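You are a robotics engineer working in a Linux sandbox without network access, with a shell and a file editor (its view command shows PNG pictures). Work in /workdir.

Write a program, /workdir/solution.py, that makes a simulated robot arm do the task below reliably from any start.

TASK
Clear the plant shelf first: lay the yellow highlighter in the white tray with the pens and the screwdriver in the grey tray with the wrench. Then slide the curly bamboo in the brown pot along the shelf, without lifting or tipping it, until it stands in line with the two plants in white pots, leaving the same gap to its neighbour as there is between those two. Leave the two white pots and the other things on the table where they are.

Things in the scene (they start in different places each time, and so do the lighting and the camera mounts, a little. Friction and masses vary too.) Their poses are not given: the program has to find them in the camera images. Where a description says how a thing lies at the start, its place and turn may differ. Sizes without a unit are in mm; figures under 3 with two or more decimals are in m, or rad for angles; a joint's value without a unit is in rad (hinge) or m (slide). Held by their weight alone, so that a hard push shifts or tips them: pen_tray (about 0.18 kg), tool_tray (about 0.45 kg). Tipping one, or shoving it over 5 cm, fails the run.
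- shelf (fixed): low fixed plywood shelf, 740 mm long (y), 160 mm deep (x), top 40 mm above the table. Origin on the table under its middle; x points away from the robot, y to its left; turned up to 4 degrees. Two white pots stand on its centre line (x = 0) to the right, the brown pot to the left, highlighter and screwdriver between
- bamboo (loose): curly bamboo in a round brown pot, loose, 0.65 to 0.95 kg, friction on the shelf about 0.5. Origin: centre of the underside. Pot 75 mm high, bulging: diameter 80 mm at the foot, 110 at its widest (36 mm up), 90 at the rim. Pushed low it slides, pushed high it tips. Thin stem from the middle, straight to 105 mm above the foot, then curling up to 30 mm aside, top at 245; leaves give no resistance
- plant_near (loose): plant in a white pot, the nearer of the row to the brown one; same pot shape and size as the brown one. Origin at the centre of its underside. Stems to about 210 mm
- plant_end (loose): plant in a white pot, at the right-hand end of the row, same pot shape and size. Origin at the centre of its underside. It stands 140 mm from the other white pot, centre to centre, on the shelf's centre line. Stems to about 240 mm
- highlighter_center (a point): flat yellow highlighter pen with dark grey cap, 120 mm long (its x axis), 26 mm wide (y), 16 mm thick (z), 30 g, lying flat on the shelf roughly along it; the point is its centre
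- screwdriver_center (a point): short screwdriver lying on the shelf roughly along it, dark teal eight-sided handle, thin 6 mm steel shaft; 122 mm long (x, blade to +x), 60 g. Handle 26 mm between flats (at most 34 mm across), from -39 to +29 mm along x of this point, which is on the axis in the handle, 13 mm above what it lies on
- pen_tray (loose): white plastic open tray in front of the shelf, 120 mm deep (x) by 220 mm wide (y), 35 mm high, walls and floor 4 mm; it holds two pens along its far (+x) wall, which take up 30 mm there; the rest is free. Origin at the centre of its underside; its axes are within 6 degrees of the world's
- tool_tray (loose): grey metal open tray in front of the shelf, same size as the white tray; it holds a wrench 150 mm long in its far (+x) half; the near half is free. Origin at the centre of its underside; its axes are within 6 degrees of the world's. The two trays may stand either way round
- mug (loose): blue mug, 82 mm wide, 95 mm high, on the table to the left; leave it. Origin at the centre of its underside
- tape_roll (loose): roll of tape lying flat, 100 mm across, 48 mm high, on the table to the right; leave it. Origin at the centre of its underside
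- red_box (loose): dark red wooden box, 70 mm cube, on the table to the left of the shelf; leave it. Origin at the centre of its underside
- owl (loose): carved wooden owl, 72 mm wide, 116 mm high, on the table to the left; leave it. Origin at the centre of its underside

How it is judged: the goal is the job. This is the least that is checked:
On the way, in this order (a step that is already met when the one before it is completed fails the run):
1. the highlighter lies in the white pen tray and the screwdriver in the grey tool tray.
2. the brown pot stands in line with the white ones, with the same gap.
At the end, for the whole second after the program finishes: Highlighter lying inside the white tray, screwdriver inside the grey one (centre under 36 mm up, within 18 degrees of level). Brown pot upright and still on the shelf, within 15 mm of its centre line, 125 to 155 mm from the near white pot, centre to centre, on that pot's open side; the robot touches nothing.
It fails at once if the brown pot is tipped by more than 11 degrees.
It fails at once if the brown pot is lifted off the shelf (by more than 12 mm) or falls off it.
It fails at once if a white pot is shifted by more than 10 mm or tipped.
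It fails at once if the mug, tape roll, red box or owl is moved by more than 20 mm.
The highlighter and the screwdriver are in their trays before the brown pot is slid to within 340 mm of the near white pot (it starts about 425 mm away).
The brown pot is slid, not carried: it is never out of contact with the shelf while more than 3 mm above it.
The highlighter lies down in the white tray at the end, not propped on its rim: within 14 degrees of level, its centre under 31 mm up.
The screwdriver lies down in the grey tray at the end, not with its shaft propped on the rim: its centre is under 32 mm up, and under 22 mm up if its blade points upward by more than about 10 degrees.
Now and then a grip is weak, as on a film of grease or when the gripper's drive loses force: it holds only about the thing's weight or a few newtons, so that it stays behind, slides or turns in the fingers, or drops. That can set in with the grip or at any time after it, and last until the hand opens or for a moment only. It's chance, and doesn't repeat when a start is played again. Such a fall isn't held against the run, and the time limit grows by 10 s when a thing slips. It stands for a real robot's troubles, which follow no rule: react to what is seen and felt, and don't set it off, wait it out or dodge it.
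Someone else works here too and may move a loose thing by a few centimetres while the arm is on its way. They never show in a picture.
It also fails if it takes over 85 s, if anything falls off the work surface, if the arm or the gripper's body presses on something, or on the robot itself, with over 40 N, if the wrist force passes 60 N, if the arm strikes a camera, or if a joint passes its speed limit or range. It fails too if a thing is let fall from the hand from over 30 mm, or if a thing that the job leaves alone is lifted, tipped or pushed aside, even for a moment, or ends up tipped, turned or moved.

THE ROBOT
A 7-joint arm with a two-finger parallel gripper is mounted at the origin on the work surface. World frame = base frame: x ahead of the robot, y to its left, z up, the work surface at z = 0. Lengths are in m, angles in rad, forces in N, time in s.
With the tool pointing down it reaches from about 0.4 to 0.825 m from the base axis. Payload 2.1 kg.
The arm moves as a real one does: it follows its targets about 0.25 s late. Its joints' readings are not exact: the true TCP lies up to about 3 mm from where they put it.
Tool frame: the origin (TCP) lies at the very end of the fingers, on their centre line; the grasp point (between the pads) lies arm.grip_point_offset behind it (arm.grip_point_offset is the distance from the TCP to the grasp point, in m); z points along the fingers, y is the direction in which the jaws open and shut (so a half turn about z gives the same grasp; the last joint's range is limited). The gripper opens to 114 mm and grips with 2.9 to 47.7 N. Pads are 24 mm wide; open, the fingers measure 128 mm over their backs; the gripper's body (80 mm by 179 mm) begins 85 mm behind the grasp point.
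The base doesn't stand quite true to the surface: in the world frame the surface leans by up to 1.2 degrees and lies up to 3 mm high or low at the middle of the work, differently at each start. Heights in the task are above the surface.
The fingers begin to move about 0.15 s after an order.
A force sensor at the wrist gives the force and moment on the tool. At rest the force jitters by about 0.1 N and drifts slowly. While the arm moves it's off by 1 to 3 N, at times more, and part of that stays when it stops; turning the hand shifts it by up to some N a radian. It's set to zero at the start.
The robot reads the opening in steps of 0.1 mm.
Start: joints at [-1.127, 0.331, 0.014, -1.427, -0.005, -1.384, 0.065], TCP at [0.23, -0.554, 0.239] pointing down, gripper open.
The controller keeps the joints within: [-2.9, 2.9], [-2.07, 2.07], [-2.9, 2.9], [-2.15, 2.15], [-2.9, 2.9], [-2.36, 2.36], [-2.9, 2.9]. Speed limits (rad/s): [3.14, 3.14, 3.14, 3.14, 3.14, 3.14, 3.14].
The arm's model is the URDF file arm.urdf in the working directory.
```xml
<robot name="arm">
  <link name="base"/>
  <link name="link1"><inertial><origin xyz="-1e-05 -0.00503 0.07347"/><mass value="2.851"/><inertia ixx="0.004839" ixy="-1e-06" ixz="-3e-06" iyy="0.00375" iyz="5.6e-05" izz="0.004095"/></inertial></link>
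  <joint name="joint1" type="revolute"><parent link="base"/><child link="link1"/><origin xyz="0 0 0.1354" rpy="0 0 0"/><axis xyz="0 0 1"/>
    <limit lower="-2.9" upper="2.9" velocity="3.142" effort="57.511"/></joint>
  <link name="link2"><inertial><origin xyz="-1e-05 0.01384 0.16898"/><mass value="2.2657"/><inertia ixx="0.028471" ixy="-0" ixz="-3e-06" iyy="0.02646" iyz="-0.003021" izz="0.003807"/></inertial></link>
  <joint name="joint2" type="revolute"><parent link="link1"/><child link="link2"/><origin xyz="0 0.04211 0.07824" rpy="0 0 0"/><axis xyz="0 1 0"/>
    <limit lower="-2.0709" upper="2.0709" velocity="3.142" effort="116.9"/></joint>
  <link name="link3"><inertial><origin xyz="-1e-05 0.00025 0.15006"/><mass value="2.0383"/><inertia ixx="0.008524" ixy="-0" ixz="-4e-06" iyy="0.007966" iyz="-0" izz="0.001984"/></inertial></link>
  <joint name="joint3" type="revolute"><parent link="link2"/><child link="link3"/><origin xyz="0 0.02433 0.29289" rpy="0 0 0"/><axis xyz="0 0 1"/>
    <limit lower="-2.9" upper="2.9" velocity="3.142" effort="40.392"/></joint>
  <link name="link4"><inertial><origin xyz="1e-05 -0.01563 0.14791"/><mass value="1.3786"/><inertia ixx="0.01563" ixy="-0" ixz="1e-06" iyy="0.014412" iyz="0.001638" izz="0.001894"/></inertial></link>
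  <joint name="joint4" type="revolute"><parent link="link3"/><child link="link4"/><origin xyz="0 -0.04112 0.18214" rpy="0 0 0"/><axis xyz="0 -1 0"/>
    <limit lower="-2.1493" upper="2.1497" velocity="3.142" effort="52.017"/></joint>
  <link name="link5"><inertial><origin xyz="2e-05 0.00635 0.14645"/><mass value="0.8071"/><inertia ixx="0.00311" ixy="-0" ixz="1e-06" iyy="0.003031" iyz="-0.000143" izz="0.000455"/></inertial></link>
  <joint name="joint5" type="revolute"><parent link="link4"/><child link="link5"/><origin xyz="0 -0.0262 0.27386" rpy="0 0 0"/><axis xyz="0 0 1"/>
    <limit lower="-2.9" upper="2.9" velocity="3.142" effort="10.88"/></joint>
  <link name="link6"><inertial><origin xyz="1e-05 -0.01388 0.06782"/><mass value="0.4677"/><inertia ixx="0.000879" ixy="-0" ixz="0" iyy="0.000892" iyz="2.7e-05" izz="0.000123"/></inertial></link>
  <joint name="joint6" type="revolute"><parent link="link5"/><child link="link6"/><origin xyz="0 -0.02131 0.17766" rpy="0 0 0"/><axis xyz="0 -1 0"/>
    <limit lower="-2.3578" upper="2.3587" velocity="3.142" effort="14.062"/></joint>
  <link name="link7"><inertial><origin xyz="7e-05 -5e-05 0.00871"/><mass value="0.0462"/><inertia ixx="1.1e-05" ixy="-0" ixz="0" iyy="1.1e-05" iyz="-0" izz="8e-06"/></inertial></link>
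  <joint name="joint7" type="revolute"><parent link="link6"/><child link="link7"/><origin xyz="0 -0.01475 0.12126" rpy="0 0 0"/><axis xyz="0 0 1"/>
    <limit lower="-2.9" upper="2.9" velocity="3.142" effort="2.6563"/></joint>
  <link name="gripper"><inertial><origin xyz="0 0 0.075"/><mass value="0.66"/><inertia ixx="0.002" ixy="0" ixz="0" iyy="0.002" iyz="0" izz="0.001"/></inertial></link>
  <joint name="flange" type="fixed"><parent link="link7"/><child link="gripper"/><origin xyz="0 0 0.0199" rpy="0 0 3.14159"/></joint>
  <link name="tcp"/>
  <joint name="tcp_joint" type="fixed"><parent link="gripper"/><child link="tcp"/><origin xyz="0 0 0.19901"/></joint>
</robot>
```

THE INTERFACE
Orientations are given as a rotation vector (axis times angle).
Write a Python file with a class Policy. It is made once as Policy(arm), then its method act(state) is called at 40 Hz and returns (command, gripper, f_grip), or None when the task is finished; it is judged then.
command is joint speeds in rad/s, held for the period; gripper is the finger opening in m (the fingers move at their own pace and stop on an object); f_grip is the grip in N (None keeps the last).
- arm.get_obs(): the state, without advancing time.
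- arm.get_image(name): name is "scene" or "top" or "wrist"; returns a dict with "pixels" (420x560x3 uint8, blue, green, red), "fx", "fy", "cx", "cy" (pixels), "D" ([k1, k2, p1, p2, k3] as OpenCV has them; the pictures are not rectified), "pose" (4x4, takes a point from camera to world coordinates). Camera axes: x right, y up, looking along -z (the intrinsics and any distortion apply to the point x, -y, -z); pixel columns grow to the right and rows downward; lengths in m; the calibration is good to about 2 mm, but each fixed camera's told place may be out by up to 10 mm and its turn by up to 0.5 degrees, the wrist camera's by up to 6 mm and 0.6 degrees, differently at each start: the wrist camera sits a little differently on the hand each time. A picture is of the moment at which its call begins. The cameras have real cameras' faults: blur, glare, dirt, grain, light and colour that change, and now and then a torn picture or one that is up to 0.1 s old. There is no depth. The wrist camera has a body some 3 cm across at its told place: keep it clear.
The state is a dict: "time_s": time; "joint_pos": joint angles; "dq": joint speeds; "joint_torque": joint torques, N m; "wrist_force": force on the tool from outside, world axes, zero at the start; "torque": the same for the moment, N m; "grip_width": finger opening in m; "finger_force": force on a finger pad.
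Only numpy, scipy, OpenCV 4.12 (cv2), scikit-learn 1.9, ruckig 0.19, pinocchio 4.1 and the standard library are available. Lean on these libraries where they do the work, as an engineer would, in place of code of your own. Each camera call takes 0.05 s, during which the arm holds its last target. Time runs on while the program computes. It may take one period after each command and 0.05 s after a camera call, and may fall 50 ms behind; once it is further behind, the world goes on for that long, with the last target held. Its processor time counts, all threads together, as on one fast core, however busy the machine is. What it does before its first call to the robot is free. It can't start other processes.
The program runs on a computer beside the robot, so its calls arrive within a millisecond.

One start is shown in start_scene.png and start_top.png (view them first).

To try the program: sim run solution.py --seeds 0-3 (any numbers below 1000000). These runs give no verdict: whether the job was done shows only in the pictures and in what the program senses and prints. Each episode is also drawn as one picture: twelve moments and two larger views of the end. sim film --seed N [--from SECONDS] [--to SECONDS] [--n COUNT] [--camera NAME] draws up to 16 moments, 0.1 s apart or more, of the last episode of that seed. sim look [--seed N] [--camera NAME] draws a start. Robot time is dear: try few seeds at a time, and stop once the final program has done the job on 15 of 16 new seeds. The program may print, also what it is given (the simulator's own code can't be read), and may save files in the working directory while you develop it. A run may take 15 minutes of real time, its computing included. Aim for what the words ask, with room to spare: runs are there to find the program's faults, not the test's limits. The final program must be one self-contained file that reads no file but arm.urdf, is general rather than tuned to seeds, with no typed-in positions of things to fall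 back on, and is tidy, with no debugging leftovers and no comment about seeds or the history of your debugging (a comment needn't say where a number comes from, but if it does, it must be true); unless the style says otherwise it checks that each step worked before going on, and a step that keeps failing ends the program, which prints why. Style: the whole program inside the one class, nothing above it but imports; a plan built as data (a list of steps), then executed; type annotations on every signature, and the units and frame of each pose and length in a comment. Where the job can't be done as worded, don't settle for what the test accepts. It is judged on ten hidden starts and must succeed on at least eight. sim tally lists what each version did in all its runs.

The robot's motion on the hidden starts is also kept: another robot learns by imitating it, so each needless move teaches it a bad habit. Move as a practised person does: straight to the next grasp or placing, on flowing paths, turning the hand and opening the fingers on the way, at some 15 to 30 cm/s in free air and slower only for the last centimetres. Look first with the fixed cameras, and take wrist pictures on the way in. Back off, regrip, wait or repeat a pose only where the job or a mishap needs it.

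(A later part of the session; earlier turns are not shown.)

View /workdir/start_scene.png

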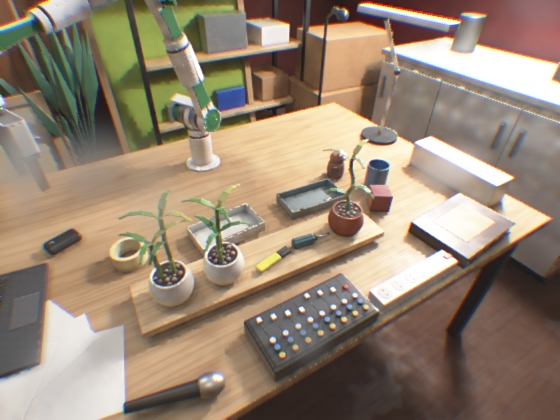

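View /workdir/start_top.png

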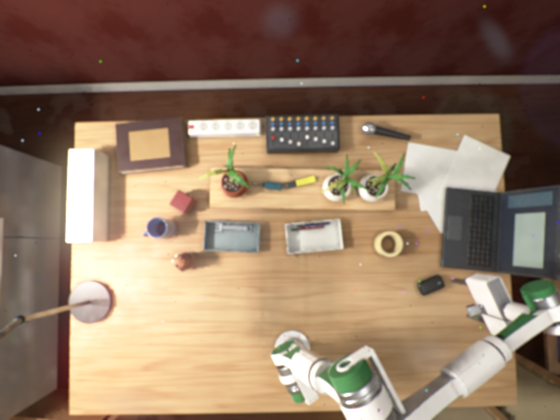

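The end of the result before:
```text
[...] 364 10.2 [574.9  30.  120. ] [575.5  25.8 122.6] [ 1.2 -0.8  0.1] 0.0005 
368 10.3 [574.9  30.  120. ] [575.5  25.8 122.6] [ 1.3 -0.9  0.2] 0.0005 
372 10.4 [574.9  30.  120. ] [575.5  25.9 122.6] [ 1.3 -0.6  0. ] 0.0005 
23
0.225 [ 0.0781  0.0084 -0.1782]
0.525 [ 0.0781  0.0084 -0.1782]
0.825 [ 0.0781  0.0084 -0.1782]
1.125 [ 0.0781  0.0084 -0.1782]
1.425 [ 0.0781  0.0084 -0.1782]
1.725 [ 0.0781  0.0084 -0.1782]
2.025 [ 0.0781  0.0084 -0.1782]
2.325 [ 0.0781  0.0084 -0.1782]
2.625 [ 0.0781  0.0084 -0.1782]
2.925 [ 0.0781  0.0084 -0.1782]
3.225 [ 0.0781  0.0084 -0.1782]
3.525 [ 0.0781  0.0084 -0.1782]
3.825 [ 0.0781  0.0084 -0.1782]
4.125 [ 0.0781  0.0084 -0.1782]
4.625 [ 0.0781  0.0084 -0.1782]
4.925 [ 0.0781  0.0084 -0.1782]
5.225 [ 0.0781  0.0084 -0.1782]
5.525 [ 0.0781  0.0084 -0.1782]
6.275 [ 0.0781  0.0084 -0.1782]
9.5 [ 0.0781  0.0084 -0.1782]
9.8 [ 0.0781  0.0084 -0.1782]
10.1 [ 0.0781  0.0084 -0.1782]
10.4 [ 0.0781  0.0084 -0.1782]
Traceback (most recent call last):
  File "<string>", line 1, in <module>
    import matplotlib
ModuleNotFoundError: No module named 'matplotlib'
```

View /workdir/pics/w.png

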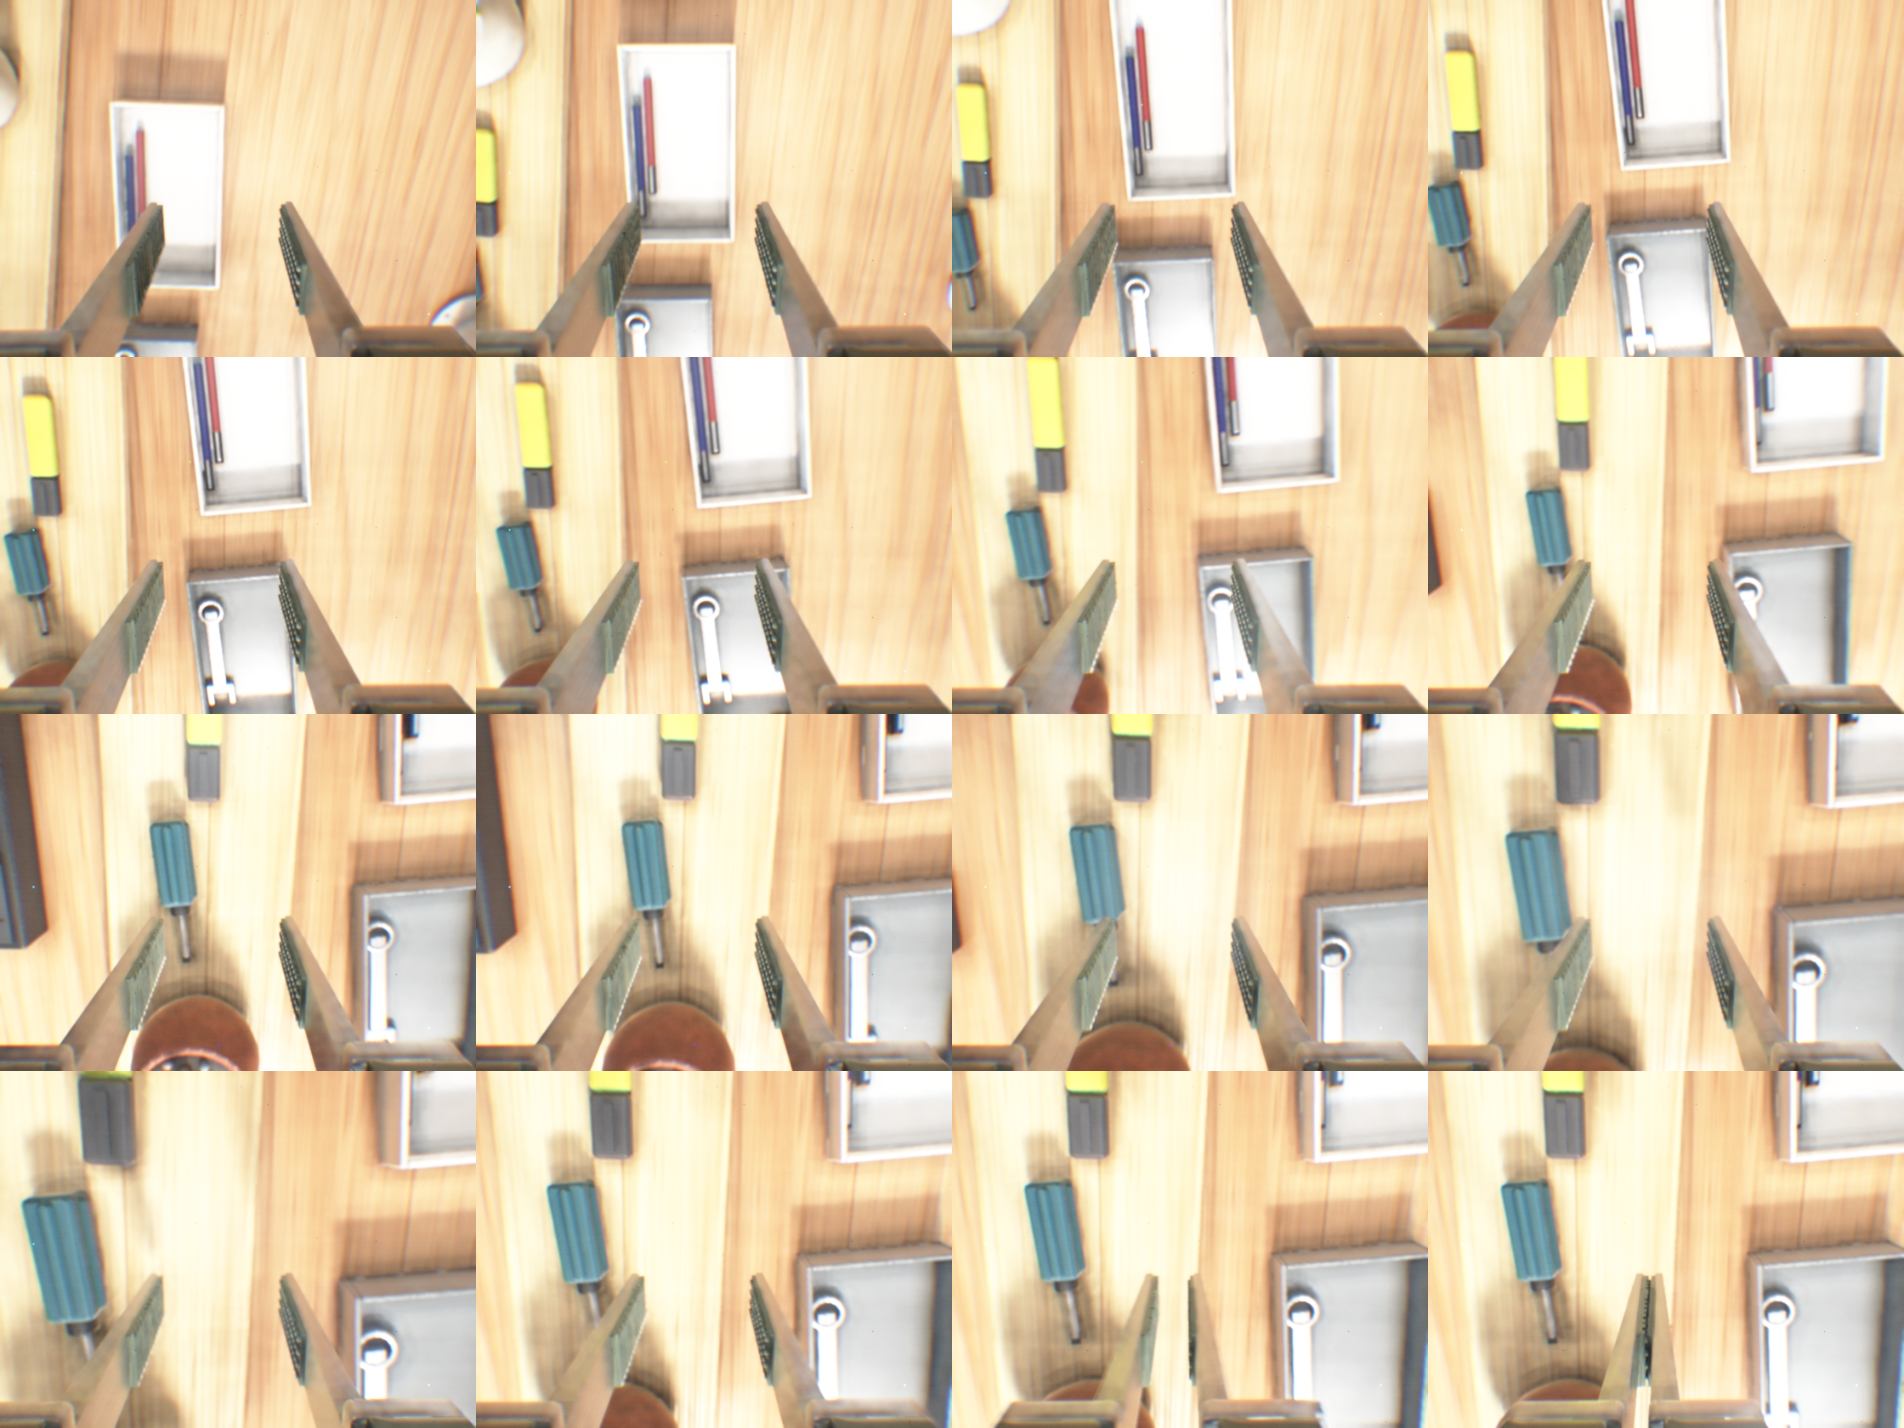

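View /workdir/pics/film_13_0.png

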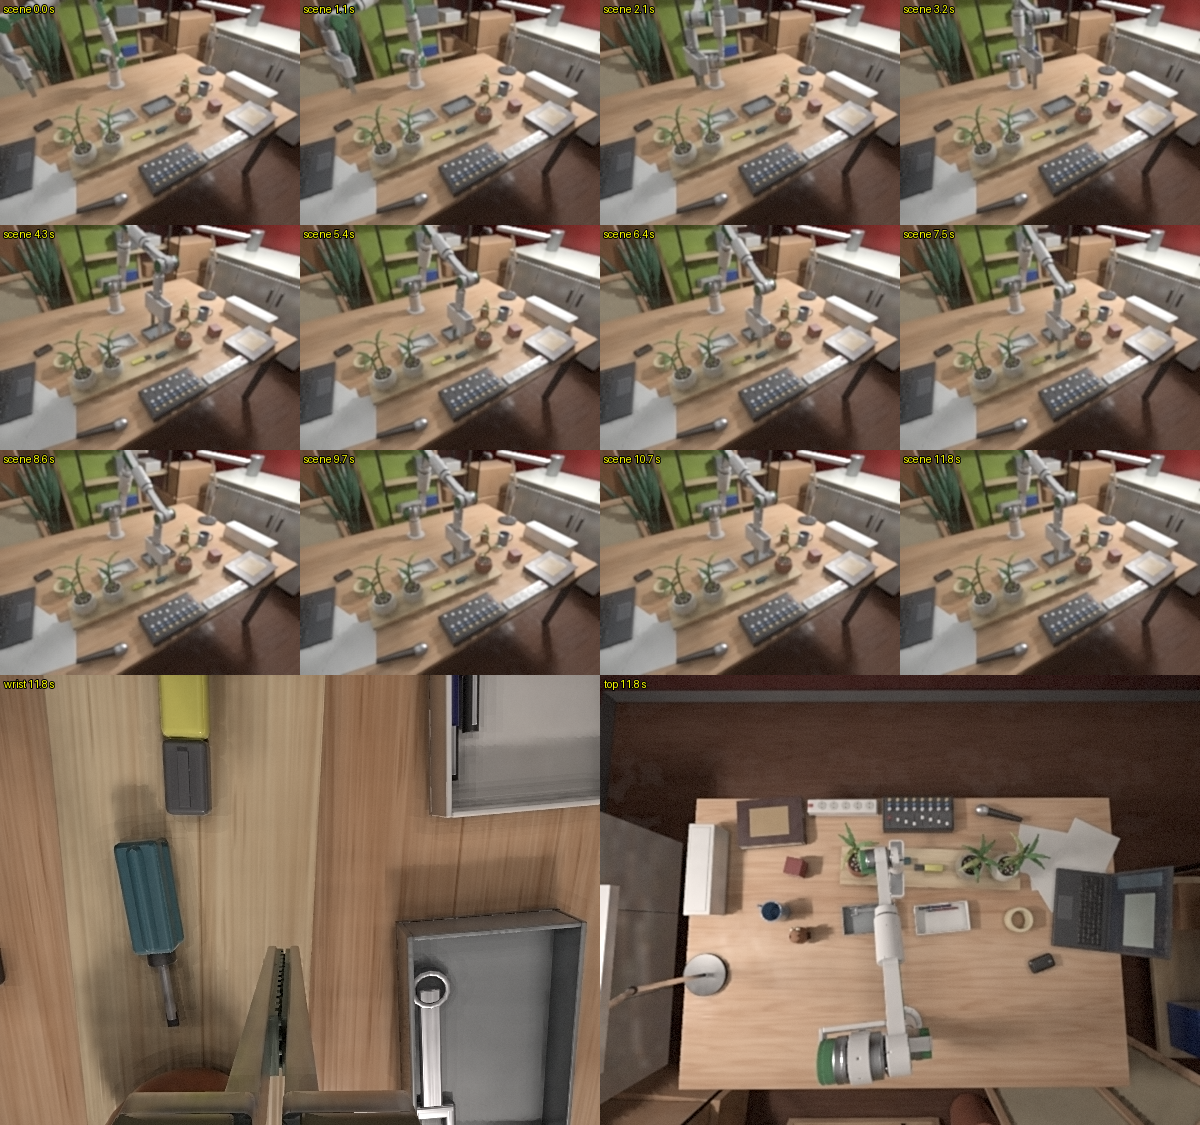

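```bash
cd /workdir; cat > solution.py <<'E'
from collections.abc import Callable, Generator, Iterable, Sequence
from dataclasses import dataclass
from itertools import combinations, permutations, product
from typing import Any

import cv2
import numpy as np
import pinocchio as pin
import ruckig
from numpy.lib.stride_tricks import sliding_window_view
from scipy.optimize import lsq_linear
from scipy.spatial.transform import Rotation


class Policy:
    """Stows the highlighter and the screwdriver, then slides the bamboo into the row of pots.

    Units are m, rad, s and N, and positions are in the world frame, unless a comment says otherwise.
    A thing's pose is [x, y, z, yaw, pitch] of its own frame, as the task describes that frame.
    A hand pose is [x, y, z, yaw, lean] of the TCP. At zero yaw and lean the fingers point down, the
    jaws open along x and the camera is on the -y side; lean tips the hand back, away from that side.
    """

    Command = tuple[np.ndarray, float, float]  # joint speeds (rad/s), opening (m), grip (N)
    Motion = Generator[Command, None, None]

    class Mishap(Exception):
        """A step did not work; the message says why."""

    @dataclass
    class Step:
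        name: str
        action: Callable[..., "Policy.Motion"]
        args: tuple[str, ...] = ()
        back: int = 0  # how many steps to go back when this one fails

    @dataclass
    class Part:
        """A convex piece of a thing, told from its surroundings by colour."""
        points: np.ndarray  # m, the thing's frame
        tint: tuple[float, float, float]  # weights on log blue, green, red; higher inside the piece
        samples: int  # points taken along its outline

    @dataclass
    class View:
        pixels: np.ndarray  # blue, green, red, and 255 where the hand does not hide the scene
        matrix: np.ndarray  # intrinsics, pixels
        distortion: np.ndarray
        axes: np.ndarray  # turns world vectors into OpenCV's camera frame
        eye: np.ndarray  # m, world
        tcp: np.ndarray  # 4x4, tool to world, when the picture was taken

    @dataclass
    class Match:
        pose: np.ndarray  # thing's pose, world
        score: float  # mean contrast along the outline, at most 1
        seen: float  # share of the outline that is in view

    PERIOD = 0.025  # s
    LOOK_EVERY = 0.25  # s between pictures on the move
    TRIES = 4  # failures of one step that end the program
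    JOINT_RANGE = np.array([2.9, 2.07, 2.9, 2.15, 2.9, 2.36, 2.9]) - 0.04  # rad, either way
    JOINT_SPEED = 2.6  # rad/s
    WORK_AREA = ((0.30, 0.84), (-0.54, 0.54))  # m, world x and y: the table ahead, within reach

    SHELF_TOP, SHELF_DEPTH = 0.040, 0.160  # m
    TRAY_SIZE, TRAY_WALL = np.array([0.120, 0.220, 0.035]), 0.004  # m, tray frame
    POT_RADIUS, POT_SPACING, POT_START = 0.055, 0.140, 0.425  # m; the last two centre to centre
    POTS = ("bamboo", "plant_near", "plant_end")
    TRAY_OF = {"highlighter": "pen_tray", "screwdriver": "tool_tray"}
    AXIS_HEIGHT = {"highlighter": 0.008, "screwdriver": 0.013}  # m above what it lies on
    ENDS = {"highlighter": (-0.060, 0.060), "screwdriver": (-0.039, 0.083)}  # m, own x
    FREE_UP_TO = {"pen_tray": 0.026, "tool_tray": 0.020}  # m, tray x: far edge of the free floor
    LAY_AT = {"pen_tray": -0.015, "tool_tray": -0.018}  # m, tray x

    FREE_SPEED, DESCENT_SPEED, TOUCH_SPEED, PUSH_SPEED = 0.28, 0.16, 0.03, 0.12  # m/s
    PAD_HALF = 0.012  # m, half a finger's width along tool x
    OPEN, CRADLE = 0.066, 0.066  # m, finger opening to pick and to push
    GRIP, LIGHT_GRIP = 25.0, 5.0  # N
    TOUCH_FORCE, BUMP_FORCE = 3.0, 25.0  # N
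    HOVER, CARRY, LOOKOUT = 0.075, 0.125, 0.20  # m: TCP above a grasp; above the table; likewise
    PUSH_LEAN, PUSH_HEIGHT = 0.62, 0.026  # rad; m, TCP above the shelf
    MIN_SCORE = 0.3  # outline contrast below which a thing counts as not seen

    def __init__(self, arm: Any) -> None:
        cv2.setNumThreads(1)
        self.arm = arm
        self.model = pin.buildModelFromUrdf("arm.urdf")
        self.data = self.model.createData()
        self.tcp_id = self.model.getFrameId("tcp")
        self.parts = self.build_parts()
        self.state: dict[str, Any] = {}

        self.generator = ruckig.Ruckig(5, self.PERIOD)
        self.path, self.path_out = ruckig.InputParameter(5), ruckig.OutputParameter(5)
        self.path.max_acceleration = [0.9, 0.9, 0.9, 3.0, 3.0]  # m/s^2 and rad/s^2, as a hand pose
        self.path.max_jerk = [7.0, 7.0, 7.0, 20.0, 20.0]
        self.joints = np.zeros(7)  # rad, the controller's present target
        self.clock = self.last_look = 0.0  # s: the time the path has reached; the last picture
        self.opening, self.grip = self.OPEN, self.GRIP
        self.forces: list[np.ndarray] = []  # N, world, one reading per period

        self.poses: dict[str, np.ndarray] = {}  # thing's pose, world
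        self.sighted: dict[str, float] = {}  # s, when the wrist camera last saw each thing
        self.scene_xy: dict[str, np.ndarray] = {}  # m, world as the scene camera has it
        self.scene_errors: list[np.ndarray] = []  # m, world x and y: wrist minus scene camera
        self.touches: list[np.ndarray] = []  # m, world points felt on the table's plane
        self.plane = np.zeros(3)  # table height (m) amid the work area, slopes along x and y
        self.held: str | None = None
        self.in_hand = np.zeros(2)  # m along the hand's y at zero yaw; rad of lean that lays it level
        self.lost: set[str] = set()
        self.program = self.execute()

    def act(self, state: dict[str, Any]) -> Command | None:
        self.state = state
        self.forces.append(np.asarray(state["wrist_force"]))
        return next(self.program, None)

    # ------------------------------------------------------------------ vision

    def build_parts(self) -> dict[str, list[Part]]:
        def box(*spans: Sequence[float]) -> np.ndarray:
            return np.array(list(product(*spans)))

        def lathe(profile: Iterable[tuple[float, float]], sides: int) -> np.ndarray:
            """Rings about z, from (height, radius) pairs in m."""
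            angles = (np.arange(sides) + 0.5) * 2 * np.pi / sides
            return np.array([(r * np.cos(a), r * np.sin(a), z) for z, r in profile for a in angles])

        pot = lathe([(0, 0.040), (0.017, 0.051), (0.036, 0.055), (0.056, 0.052), (0.075, 0.045)], 24)
        soil = self.Part(lathe([(0.075, 0.040)], 24), (0, 0, -2.0), 16)
        depth, width, height = self.TRAY_SIZE
        tray = [self.Part(box((-depth / 2, depth / 2), (-width / 2, width / 2), (0, height)), (5, 0, -5), 64)]
        white_pot = [self.Part(pot, (6, 0, -6), 40), soil]
        return {
            "highlighter": [
                self.Part(box((-0.060, 0.021), (-0.013, 0.013), (-0.006, 0.007)), (-2.5, 5, -2.5), 36),
                self.Part(box((0.021, 0.060), (-0.013, 0.013), (-0.006, 0.007)), (0.5, -1, -1), 18)],
            "screwdriver": [
                self.Part(lathe([(-0.039, 0.0145), (0.029, 0.0145)], 8)[:, ::-1], (1, 2, -3.5), 40),
                self.Part(lathe([(0.029, 0.003), (0.083, 0.003)], 4)[:, ::-1], (2, 0, -3), 12)],
            "bamboo": [self.Part(pot, (0, -5, 5), 40), soil],
            "plant_near": white_pot, "plant_end": white_pot, "pen_tray": tray, "tool_tray": tray}

    def look(self, camera: str, frames: int = 1) -> View:
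        """Takes a picture, or the median of several, with the hand blanked out of a wrist picture."""
        state = self.arm.get_obs()
        shots = [self.arm.get_image(camera) for _ in range(frames)]
        shot = shots[0]
        colour = np.sort([s["pixels"] for s in shots], axis=0)[frames // 2] if frames > 1 else shot["pixels"]
        view = self.View(
            cv2.cvtColor(colour, cv2.COLOR_BGR2BGRA),
            np.array([[shot["fx"], 0, shot["cx"]], [0, shot["fy"], shot["cy"]], [0, 0, 1]]),
            np.asarray(shot["D"], float), (shot["pose"][:3, :3] * [1, -1, -1]).T, shot["pose"][:3, 3],
            self.forward(state["joint_pos"]))
        self.last_look = state["time_s"]
        if camera == "wrist":
            inner = state["grip_width"] / 2 - 0.002
            # m, tool frame, with a margin: one finger, and the carriage it rides on
            finger = [(x, inner + y, z) for x in (-0.016, 0.016)
                      for y, z in ((0, 0.002), (0.008, 0.002), (0, -0.095), (0.022, -0.095))]
            carriage = list(product((-0.04, 0.017), (0, 0.09), (-0.092,)))
            clear = np.full(colour.shape[:2], 255, np.uint8)
            for piece, side in product((finger, carriage), (1, -1)):
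                points = (np.array(piece) * [1, side, 1]) @ view.tcp[:3, :3].T + view.tcp[:3, 3]
                rays = (points - view.eye) @ view.axes.T @ view.matrix.T
                cv2.fillConvexPoly(clear, cv2.convexHull(np.int32(rays[:, :2] / rays[:, 2:])), 0)
            view.pixels[..., 3] = clear
        return view

    @staticmethod
    def rectify(view: View, centre: np.ndarray, half: np.ndarray, cell: float) -> np.ndarray:
        """The picture on a level grid, [y, x, channel], `half` cells of `cell` m around a world point."""
        corner = centre - view.eye - np.r_[half * cell, 0]
        to_ray = view.axes @ np.column_stack([(cell, 0, 0), (0, cell, 0), corner])
        maps = cv2.initUndistortRectifyMap(view.matrix, view.distortion, np.linalg.inv(to_ray), np.eye(3),
                                           tuple(int(n) for n in 2 * half + 1), cv2.CV_32FC1)
        blur = 0.45 * cell * view.matrix[0, 0] / np.linalg.norm(centre - view.eye)  # pixels
        pixels = cv2.GaussianBlur(view.pixels, (0, 0), blur) if blur > 0.7 else view.pixels
        return cv2.remap(pixels, *maps, cv2.INTER_LINEAR).astype(np.float32)

    @staticmethod
    def outline(part: Part, pose: np.ndarray, eye: np.ndarray, level: float) -> tuple[np.ndarray, np.ndarray]:
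        """Points (m, world x and y) and outward normals of a silhouette cast from `eye` on z = `level`."""
        rays = part.points @ pin.rpy.rpyToMatrix(0.0, pose[4], pose[3]).T + pose[:3] - eye
        flat = eye[:2] + rays[:, :2] * (level - eye[2]) / rays[:, 2:]
        hull = cv2.convexHull(flat.astype(np.float32))[:, 0].astype(float)
        edges = np.roll(hull, -1, axis=0) - hull
        lengths = np.linalg.norm(edges, axis=1) + 1e-9
        ends = np.cumsum(lengths)
        along = (np.arange(part.samples) + 0.5) * ends[-1] / part.samples
        index = np.searchsorted(ends, along)
        tangents = edges[index] / lengths[index, None]
        points = hull[index] + tangents * (along - ends[index] + lengths[index])[:, None]
        return points, tangents[:, ::-1] * [1, -1]

    def scan(self, view: View, name: str, guesses: Sequence[np.ndarray], reach: Sequence[float],
             cell: float) -> tuple[np.ndarray, np.ndarray]:
        """Outline contrast and share in view, [guess, y, x], of poses shifted by up to `reach` (m).

        The shifts are steps of `cell` (m) in the level plane through the middle of the first guess.
        """
        parts = self.parts[name]
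        centre = guesses[0][:3] + [0, 0, parts[0].points[:, 2].mean()]
        gap = max(1.2 * cell, 1.2 * np.linalg.norm(centre - view.eye) / view.matrix[0, 0], 0.002)  # m
        probes = []  # cells from the centre, [part][guess, inside or outside, sample, x and y]
        for part in parts:
            lines = [self.outline(part, guess, view.eye, centre[2]) for guess in guesses]
            spots = np.array([(points - gap * normals, points + gap * normals) for points, normals in lines])
            probes.append(np.rint((spots - centre[:2]) / cell).astype(int))
        border = np.max([np.abs(p).max(axis=(0, 1, 2)) for p in probes], axis=0)
        steps = np.rint(np.array(reach) / cell).astype(int)
        patch = self.rectify(view, centre, border + steps, cell)
        logs = np.log(patch[..., :3] + 4 + 0.08 * view.pixels[::16, ::16, :3].mean(dtype=np.float32))
        logs[patch[..., 3] < 250] = np.nan
        shape = (2 * steps[1] + 1, 2 * steps[0] + 1)
        score, seen = np.zeros((2, len(guesses), *shape), np.float32)
        for part, probe in zip(parts, probes):
            windows = sliding_window_view(logs @ np.float32(part.tint), shape)
            for k, (inside, outside) in enumerate(probe + border):
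                contrast = windows[inside[:, 1], inside[:, 0]] - windows[outside[:, 1], outside[:, 0]]
                valid = contrast == contrast
                score[k] += np.sum(contrast / (0.5 + np.abs(contrast)), axis=0, where=valid)
                seen[k] += valid.sum(axis=0)
        total = sum(part.samples for part in parts)
        return score / total, seen / total

    def match(self, view: View, name: str, guesses: Sequence[np.ndarray], reach: Sequence[float],
              cell: float) -> Match:
        """The best of the poses that `scan` tries."""
        score, seen = self.scan(view, name, guesses, reach, cell)
        best = np.unravel_index(score.argmax(), score.shape)
        shift = (np.array(best[:0:-1]) - np.array(score.shape[:0:-1]) // 2) * cell
        pose = guesses[best[0]].copy()
        pose[:2] += shift * (view.eye[2] - pose[2]) / (view.eye[2] - guesses[0][2])
        return self.Match(pose, float(score[best]), float(seen[best]))

    @staticmethod
    def turned(pose: np.ndarray, turns: Iterable[float]) -> list[np.ndarray]:
        return [pose + [0, 0, 0, turn, 0] for turn in turns]

    def locate(self, view: View, name: str, guess: np.ndarray, reach: float) -> Match:
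        """Finds a thing within `reach` (m) of a guessed pose: coarsely, then to a millimetre."""
        step = 0.0 if name in self.POTS else 0.14 if name in self.TRAY_OF else 0.07  # rad
        counts = np.arange(-3, 4) if step else np.zeros(1)
        rough = self.match(view, name, self.turned(guess, counts * step), (reach, reach), 0.003)
        return self.match(view, name, self.turned(rough.pose, counts * step / 5), (0.005, 0.005), 0.001)

    def candidates(self, views: Sequence[View], name: str, area: Sequence[Sequence[float]], z: float,
                   yaws: Sequence[float], count: int) -> list[Match]:
        """The likeliest poses at height `z` (m) in an area (m, world x and y spans), by all views."""
        cell, tile = 0.005, 37  # m; cells along a tile, over which a silhouette keeps its shape
        span = cell * tile
        xs, ys = (np.arange(low, high, span) + tile // 2 * cell for low, high in area)
        total = 0
        for view in views:
            score = np.block([[self.scan(view, name, self.turned(np.array([x, y, z, 0, 0]), yaws),
                                         (tile // 2 * cell,) * 2, cell)[0] for x in xs] for y in ys])
            # The dilation allows for the cameras' disagreement, the blur centres the plateau it leaves.
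            total += np.array([cv2.blur(cv2.dilate(layer, np.ones((5, 5))), (3, 3)) for layer in score])
        total = total[:, :int(np.ptp(area[1]) / cell) + 1, :int(np.ptp(area[0]) / cell) + 1] / len(views)
        found = []
        for _ in range(count):
            k, row, col = np.unravel_index(total.argmax(), total.shape)
            pose = np.array([area[0][0] + col * cell, area[1][0] + row * cell, z, yaws[k], 0])
            found.append(self.Match(pose, float(total[k, row, col]), 1.0))
            total[:, max(row - 10, 0):row + 11, max(col - 10, 0):col + 11] = -1
        return found

    def settle_on(self, views: Sequence[View], name: str, rough: Match) -> None:
        """Records a thing's pose from the scene and top views, each weighted by how well it shows it."""
        if rough.score < 0.5 * self.MIN_SCORE:
            raise self.Mishap(f"the fixed cameras do not show the {name}")
        fits = [self.locate(view, name, rough.pose, 0.021) for view in views]
        self.poses[name] = np.average([f.pose for f in fits], axis=0,
                                      weights=[max(f.score, 0.01) ** 2 for f in fits])
        self.scene_xy[name] = fits[0].pose[:2]

    def find_pots(self, views: Sequence[View]) -> None:
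        """Picks the brown and the two white pots that stand as the task says they do."""
        browns = self.candidates(views, "bamboo", self.WORK_AREA, self.SHELF_TOP, [0.0], 4)
        whites = self.candidates(views, "plant_near", self.WORK_AREA, self.SHELF_TOP, [0.0], 8)
        rows = [(brown, near, end) for brown in browns for near, end in permutations(whites, 2)
                if np.hypot(*(near.pose - end.pose)[:2] - [0, self.POT_SPACING]) < 0.03
                and np.hypot(*(brown.pose - near.pose)[:2] - [0, self.POT_START]) < 0.12]
        if not rows:
            raise self.Mishap("no row of three pots is in sight")
        for name, rough in zip(self.POTS, max(rows, key=lambda row: sum(m.score for m in row))):
            self.settle_on(views, name, rough)

    def find_items(self, views: Sequence[View]) -> None:
        brown, near = self.poses["bamboo"], self.poses["plant_near"]
        middle = (brown[0] + near[0]) / 2
        area = ((middle - 0.09, middle + 0.09), (near[1] + self.POT_RADIUS, brown[1] - self.POT_RADIUS))
        yaws = [side + turn for side in (np.pi / 2, -np.pi / 2) for turn in np.linspace(-0.45, 0.45, 7)]
        for name, height in self.AXIS_HEIGHT.items():
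            self.settle_on(views, name, self.candidates(views, name, area, self.SHELF_TOP + height, yaws, 1)[0])

    def find_trays(self, views: Sequence[View]) -> None:
        """Picks two trays in front of the shelf; the brighter one is the pen tray."""
        def brightness(tray: Policy.Match) -> float:
            floors = [self.rectify(view, tray.pose[:3], np.array([7, 18]), 0.004) for view in views]
            return sum(np.log(np.median(floor[..., :3]) + 1) for floor in floors)

        front = (self.poses["bamboo"][0] + self.poses["plant_near"][0] - self.SHELF_DEPTH) / 2
        area = ((front - 0.28, front - 0.04), self.WORK_AREA[1])
        trays = self.candidates(views, "pen_tray", area, 0.0, [-0.07, 0.0, 0.07], 6)
        pairs = [(a, b) for a, b in combinations(trays, 2) if np.any(abs(a.pose - b.pose)[:3] > self.TRAY_SIZE)]
        if not pairs:
            raise self.Mishap("no two trays are in sight")
        pair = max(pairs, key=lambda two: two[0].score + two[1].score)
        for name, rough in zip(("tool_tray", "pen_tray"), sorted(pair, key=brightness)):
            self.settle_on(views, name, rough)

    def forward(self, joints: np.ndarray) -> np.ndarray:
        """4x4, tool to world."""
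        pin.framesForwardKinematics(self.model, self.data, np.asarray(joints))
        return self.data.oMf[self.tcp_id].homogeneous.copy()

    def execute(self) -> Motion:
        yield
E
cat > t1.py <<'E'
from v import *
import time
from solution import Policy
np.set_printoptions(precision=3,suppress=True,linewidth=170)
class A:
    def get_obs(s): return s.d['st']
    def get_image(s,n): return s.d[n]
def draw(P,v,poses,img,sc=1):
    for n,p in poses.items():
        for part in P.parts[n]:
            pts,nr=P.outline(part,p,v.eye,p[2]);W=np.c_[pts,np.full(len(pts),p[2])]
            uv=cv2.projectPoints((W-v.eye)@v.axes.T,np.zeros(3),np.zeros(3),v.matrix,v.distortion)[0][:,0]
            for u in uv:
                if np.abs(u).max()<5000: cv2.circle(img,tuple(np.int32((u+.5)*sc)),1,(0,0,255) if n=='pen_tray' else (255,0,255),-1)
if __name__=='__main__':
  out=[]
  for i,d in enumerate(D):
    a=A();a.d=d;P=Policy(a);vs=[P.look('scene'),P.look('top')]
    fits=[{},{}];so=P.settle_on
    def st(views,name,rough):
        so(views,name,rough);f=[P.locate(v,name,rough.pose,.021) for v in views]
        for k in (0,1): fits[k][name]=f[k].pose
        print(f'  {name:12s} {rough.score:.2f} {f[0].score:.2f} {f[1].score:.2f}',P.poses[name][[0,1,3]],(f[0].pose-f[1].pose)[[0,1,3]])
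    P.settle_on=st;t=time.process_time();print(i)
    try: P.find_pots(vs);P.find_items(vs);P.find_trays(vs)
    except P.Mishap as e: print('FAIL',e)
    print('  t',round(time.process_time()-t,2),[(np.linalg.norm((f['plant_near']-f['plant_end'])[:2]).round(4),np.arctan2(*(f['plant_near']-f['plant_end'])[:2]).round(3)) for f in fits])
    img=cv2.resize(d['scene']['pixels'],None,fx=2,fy=2);draw(P,vs[0],fits[0],img,2);out.append(img[300:680,240:860])
  cv2.imwrite('pics/w.png',np.vstack([np.hstack(out[i:i+3]) for i in (0,3,6,9)]))
E
python t1.py
```

View /workdir/pics/w.png

```text
0
  bamboo       0.33 0.54 0.22 [0.627 0.188 0.   ] [-0.028  0.014  0.   ]
  plant_near   0.51 0.53 0.61 [ 0.625 -0.257  0.   ] [-0.021  0.002  0.   ]
  plant_end    0.55 0.56 0.50 [ 0.617 -0.396  0.   ] [-0.016 -0.006  0.   ]
  highlighter  0.60 0.55 0.66 [ 0.629 -0.099  1.543] [-0.021  0.006  0.   ]
  screwdriver  0.53 0.50 0.58 [0.656 0.016 1.653] [-0.021  0.009 -0.028]
  tool_tray    0.62 0.54 0.75 [0.424 0.149 0.07 ] [-0.027  0.015 -0.042]
  pen_tray     0.60 0.50 0.75 [ 0.424 -0.149  0.097] [-0.026  0.011  0.042]
  t 0.2 [(np.float64(0.143), np.float64(0.021)), (np.float64(0.1352), np.float64(0.059))]
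1
  bamboo       0.52 0.65 0.45 [0.664 0.181 0.   ] [-0.018  0.006  0.   ]
  plant_near   0.56 0.53 0.63 [ 0.65  -0.241  0.   ] [-0.009  0.005  0.   ]
  plant_end    0.53 0.56 0.49 [ 0.645 -0.38   0.   ] [-0.004  0.004  0.   ]
  highlighter  0.64 0.53 0.69 [0.631 0.055 1.403] [-0.014  0.006  0.028]
  screwdriver  0.52 0.34 0.65 [ 0.638 -0.091  1.643] [-0.012  0.003 -0.056]
  tool_tray    0.59 0.37 0.80 [ 0.442  0.12  -0.079] [-0.02   0.012  0.028]
  pen_tray     0.67 0.52 0.78 [ 0.434 -0.186  0.065] [-0.006  0.011  0.028]
  t 0.19 [(np.float64(0.14), np.float64(0.014)), (np.float64(0.1392), np.float64(0.05))]
2
  bamboo       0.48 0.58 0.36 [0.601 0.141 0.   ] [0.002 0.001 0.   ]
  plant_near   0.48 0.46 0.58 [ 0.618 -0.275  0.   ] [0.005 0.006 0.   ]
  plant_end    0.58 0.57 0.56 [ 0.624 -0.413  0.   ] [0.001 0.008 0.   ]
  highlighter  0.62 0.54 0.68 [ 0.607 -0.125  1.626] [ 0.002  0.005 -0.028]
  screwdriver  0.52 0.38 0.58 [ 0.62  -0.008  1.879] [0.003 0.003 0.028]
  tool_tray    0.59 0.40 0.77 [ 0.429 -0.178 -0.087] [ 0.015  0.007 -0.014]
  pen_tray     0.55 0.37 0.70 [ 0.44   0.127 -0.037] [ 0.013  0.001 -0.042]
  t 0.2 [(np.float64(0.138), np.float64(-0.022)), (np.float64(0.1402), np.float64(-0.05))]
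3
  bamboo       0.50 0.55 0.51 [0.614 0.193 0.   ] [ 0.014 -0.019  0.   ]
  plant_near   0.52 0.53 0.55 [ 0.639 -0.207  0.   ] [ 0.016 -0.017  0.   ]
  plant_end    0.47 0.49 0.51 [ 0.648 -0.345  0.   ] [ 0.015 -0.014  0.   ]
  highlighter  0.57 0.52 0.62 [0.626 0.061 1.815] [ 0.016 -0.016  0.   ]
  screwdriver  0.54 0.51 0.56 [ 0.615 -0.086  1.718] [ 0.018 -0.018  0.056]
  tool_tray    0.71 0.63 0.77 [0.346 0.252 0.022] [ 0.009 -0.012  0.056]
  pen_tray     0.69 0.60 0.75 [ 0.41  -0.097 -0.09 ] [ 0.014 -0.01  -0.014]
  t 0.19 [(np.float64(0.1363), np.float64(-0.066)), (np.float64(0.1394), np.float64(-0.072))]
4
  bamboo       0.55 0.60 0.52 [0.653 0.202 0.   ] [-0.014  0.009  0.   ]
  plant_near   0.56 0.50 0.63 [ 0.63  -0.239  0.   ] [-0.007  0.     0.   ]
  plant_end    0.53 0.55 0.54 [ 0.622 -0.38   0.   ] [-0.005 -0.003  0.   ]
  highlighter  0.60 0.51 0.66 [0.657 0.046 1.543] [-0.006  0.006  0.   ]
  screwdriver  0.53 0.46 0.58 [ 0.664 -0.098  1.31 ] [-0.001  0.002  0.028]
  tool_tray    0.66 0.51 0.79 [ 0.42  -0.161  0.1  ] [-0.016  0.008  0.056]
  pen_tray     0.62 0.46 0.76 [ 0.42   0.129 -0.038] [-0.015  0.009  0.014]
  t 0.21 [(np.float64(0.1421), np.float64(0.042)), (np.float64(0.1392), np.float64(0.057))]
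5
  bamboo       0.55 0.54 0.54 [0.646 0.224 0.   ] [-0.004  0.     0.   ]
  plant_near   0.54 0.50 0.58 [ 0.638 -0.224  0.   ] [ 0.008 -0.007  0.   ]
  plant_end    0.54 0.58 0.50 [ 0.636 -0.363  0.   ] [ 0.012 -0.006  0.   ]
  highlighter  0.64 0.56 0.66 [ 0.634 -0.069  1.299] [ 0.003 -0.005  0.   ]
  screwdriver  0.58 0.52 0.60 [0.644 0.047 1.283] [ 0.003 -0.002  0.028]
  tool_tray    0.65 0.51 0.75 [ 0.434 -0.182  0.013] [ 0.005 -0.016  0.042]
  pen_tray     0.68 0.58 0.72 [0.423 0.133 0.073] [-0.003 -0.002  0.042]
  t 0.21 [(np.float64(0.138), np.float64(0.014)), (np.float64(0.1391), np.float64(0.043))]
6
  bamboo       0.44 0.41 0.49 [0.613 0.194 0.   ] [0.    0.008 0.   ]
  plant_near   0.49 0.44 0.59 [ 0.629 -0.246  0.   ] [0.005 0.004 0.   ]
  plant_end    0.53 0.50 0.53 [ 0.629 -0.385  0.   ] [0.004 0.001 0.   ]
  highlighter  0.63 0.51 0.69 [ 0.604 -0.101  1.495] [ 0.001  0.003 -0.028]
  screwdriver  0.57 0.42 0.65 [0.641 0.015 1.543] [0.005 0.004 0.   ]
  tool_tray    0.68 0.52 0.79 [ 0.431  0.126 -0.013] [ 0.002  0.005 -0.042]
  pen_tray     0.62 0.48 0.73 [ 0.432 -0.187 -0.056] [-0.003  0.01   0.   ]
  t 0.2 [(np.float64(0.141), np.float64(0.007)), (np.float64(0.138), np.float64(0.0))]
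7
  bamboo       0.42 0.51 0.35 [0.628 0.217 0.   ] [-0.016  0.018  0.   ]
  plant_near   0.53 0.50 0.62 [ 0.627 -0.196  0.   ] [-0.007  0.007  0.   ]
  plant_end    0.52 0.53 0.56 [ 0.623 -0.335  0.   ] [-0.006  0.008  0.   ]
  highlighter  0.64 0.53 0.69 [ 0.661 -0.058  1.832] [-0.009  0.011 -0.028]
  screwdriver  0.60 0.49 0.65 [0.615 0.058 1.271] [-0.006  0.014  0.   ]
  tool_tray    0.67 0.47 0.81 [ 0.43  -0.167 -0.088] [-0.009  0.01  -0.014]
  pen_tray     0.70 0.57 0.78 [0.428 0.125 0.033] [-0.009  0.017  0.014]
  t 0.2 [(np.float64(0.139), np.float64(0.022)), (np.float64(0.1401), np.float64(0.029))]
8
  bamboo       0.46 0.37 0.60 [0.607 0.313 0.   ] [ 0.017 -0.01   0.   ]
  plant_near   0.52 0.53 0.60 [ 0.632 -0.101  0.   ] [ 0.014 -0.001  0.   ]
  plant_end    0.59 0.53 0.71 [ 0.635 -0.241  0.   ] [0.014 0.002 0.   ]
  highlighter  0.62 0.48 0.74 [0.644 0.182 1.684] [ 0.016 -0.004 -0.028]
  screwdriver  0.57 0.48 0.72 [0.609 0.038 1.468] [ 0.019 -0.003 -0.028]
  tool_tray    0.61 0.40 0.81 [ 0.419  0.191 -0.056] [ 0.019 -0.004  0.07 ]
  pen_tray     0.57 0.39 0.79 [ 0.427 -0.063  0.003] [0.017 0.    0.014]
  t 0.2 [(np.float64(0.1381), np.float64(-0.029)), (np.float64(0.1411), np.float64(-0.028))]
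9
  bamboo       0.47 0.59 0.36 [0.629 0.21  0.   ] [-0.016  0.004  0.   ]
  plant_near   0.49 0.57 0.50 [ 0.64  -0.229  0.   ] [-0.016  0.     0.   ]
  plant_end    0.48 0.56 0.41 [ 0.643 -0.368  0.   ] [-0.016 -0.001  0.   ]
  highlighter  0.58 0.53 0.56 [ 0.639 -0.073  1.708] [-0.014  0.002 -0.028]
  screwdriver  0.53 0.51 0.55 [0.63  0.042 1.76 ] [-0.013  0.001  0.084]
  tool_tray    0.68 0.61 0.70 [ 0.435  0.146 -0.078] [-0.016  0.01   0.014]
  pen_tray     0.64 0.53 0.73 [ 0.43  -0.144 -0.033] [-0.018  0.005 -0.014]
  t 0.2 [(np.float64(0.1391), np.float64(-0.029)), (np.float64(0.1381), np.float64(-0.029))]
10
  bamboo       0.39 0.53 0.26 [0.618 0.156 0.   ] [-0.002 -0.007  0.   ]
  plant_near   0.49 0.49 0.48 [ 0.606 -0.256  0.   ] [ 0.006 -0.006  0.   ]
  plant_end    0.55 0.59 0.47 [ 0.604 -0.395  0.   ] [ 0.002 -0.007  0.   ]
  highlighter  0.59 0.53 0.58 [0.616 0.024 1.451] [ 0.004 -0.008 -0.056]
  screwdriver  0.56 0.51 0.57 [ 0.607 -0.122  1.792] [ 0.006 -0.008 -0.028]
  tool_tray    0.60 0.49 0.67 [ 0.426 -0.151  0.066] [ 0.005 -0.002  0.028]
  pen_tray     0.50 0.58 0.43 [0.423 0.113 0.032] [ 0.005 -0.008  0.028]
  t 0.2 [(np.float64(0.1391), np.float64(0.029)), (np.float64(0.138), np.float64(0.0))]
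11
  bamboo       0.55 0.53 0.56 [0.607 0.26  0.   ] [0.    0.012 0.   ]
  plant_near   0.61 0.58 0.60 [ 0.586 -0.19   0.   ] [0.    0.008 0.   ]
  plant_end    0.59 0.54 0.66 [ 0.579 -0.329  0.   ] [0.007 0.007 0.   ]
  highlighter  0.63 0.55 0.68 [ 0.57  -0.021  1.76 ] [0.002 0.01  0.028]
  screwdriver  0.58 0.50 0.66 [0.584 0.095 1.779] [0.004 0.011 0.056]
  tool_tray    0.61 0.42 0.80 [ 0.352 -0.238  0.085] [0.   0.   0.07]
  pen_tray     0.65 0.53 0.76 [ 0.375  0.194 -0.033] [-0.003  0.012  0.028]
  t 0.2 [(np.float64(0.139), np.float64(0.022)), (np.float64(0.1384), np.float64(0.072))]
```

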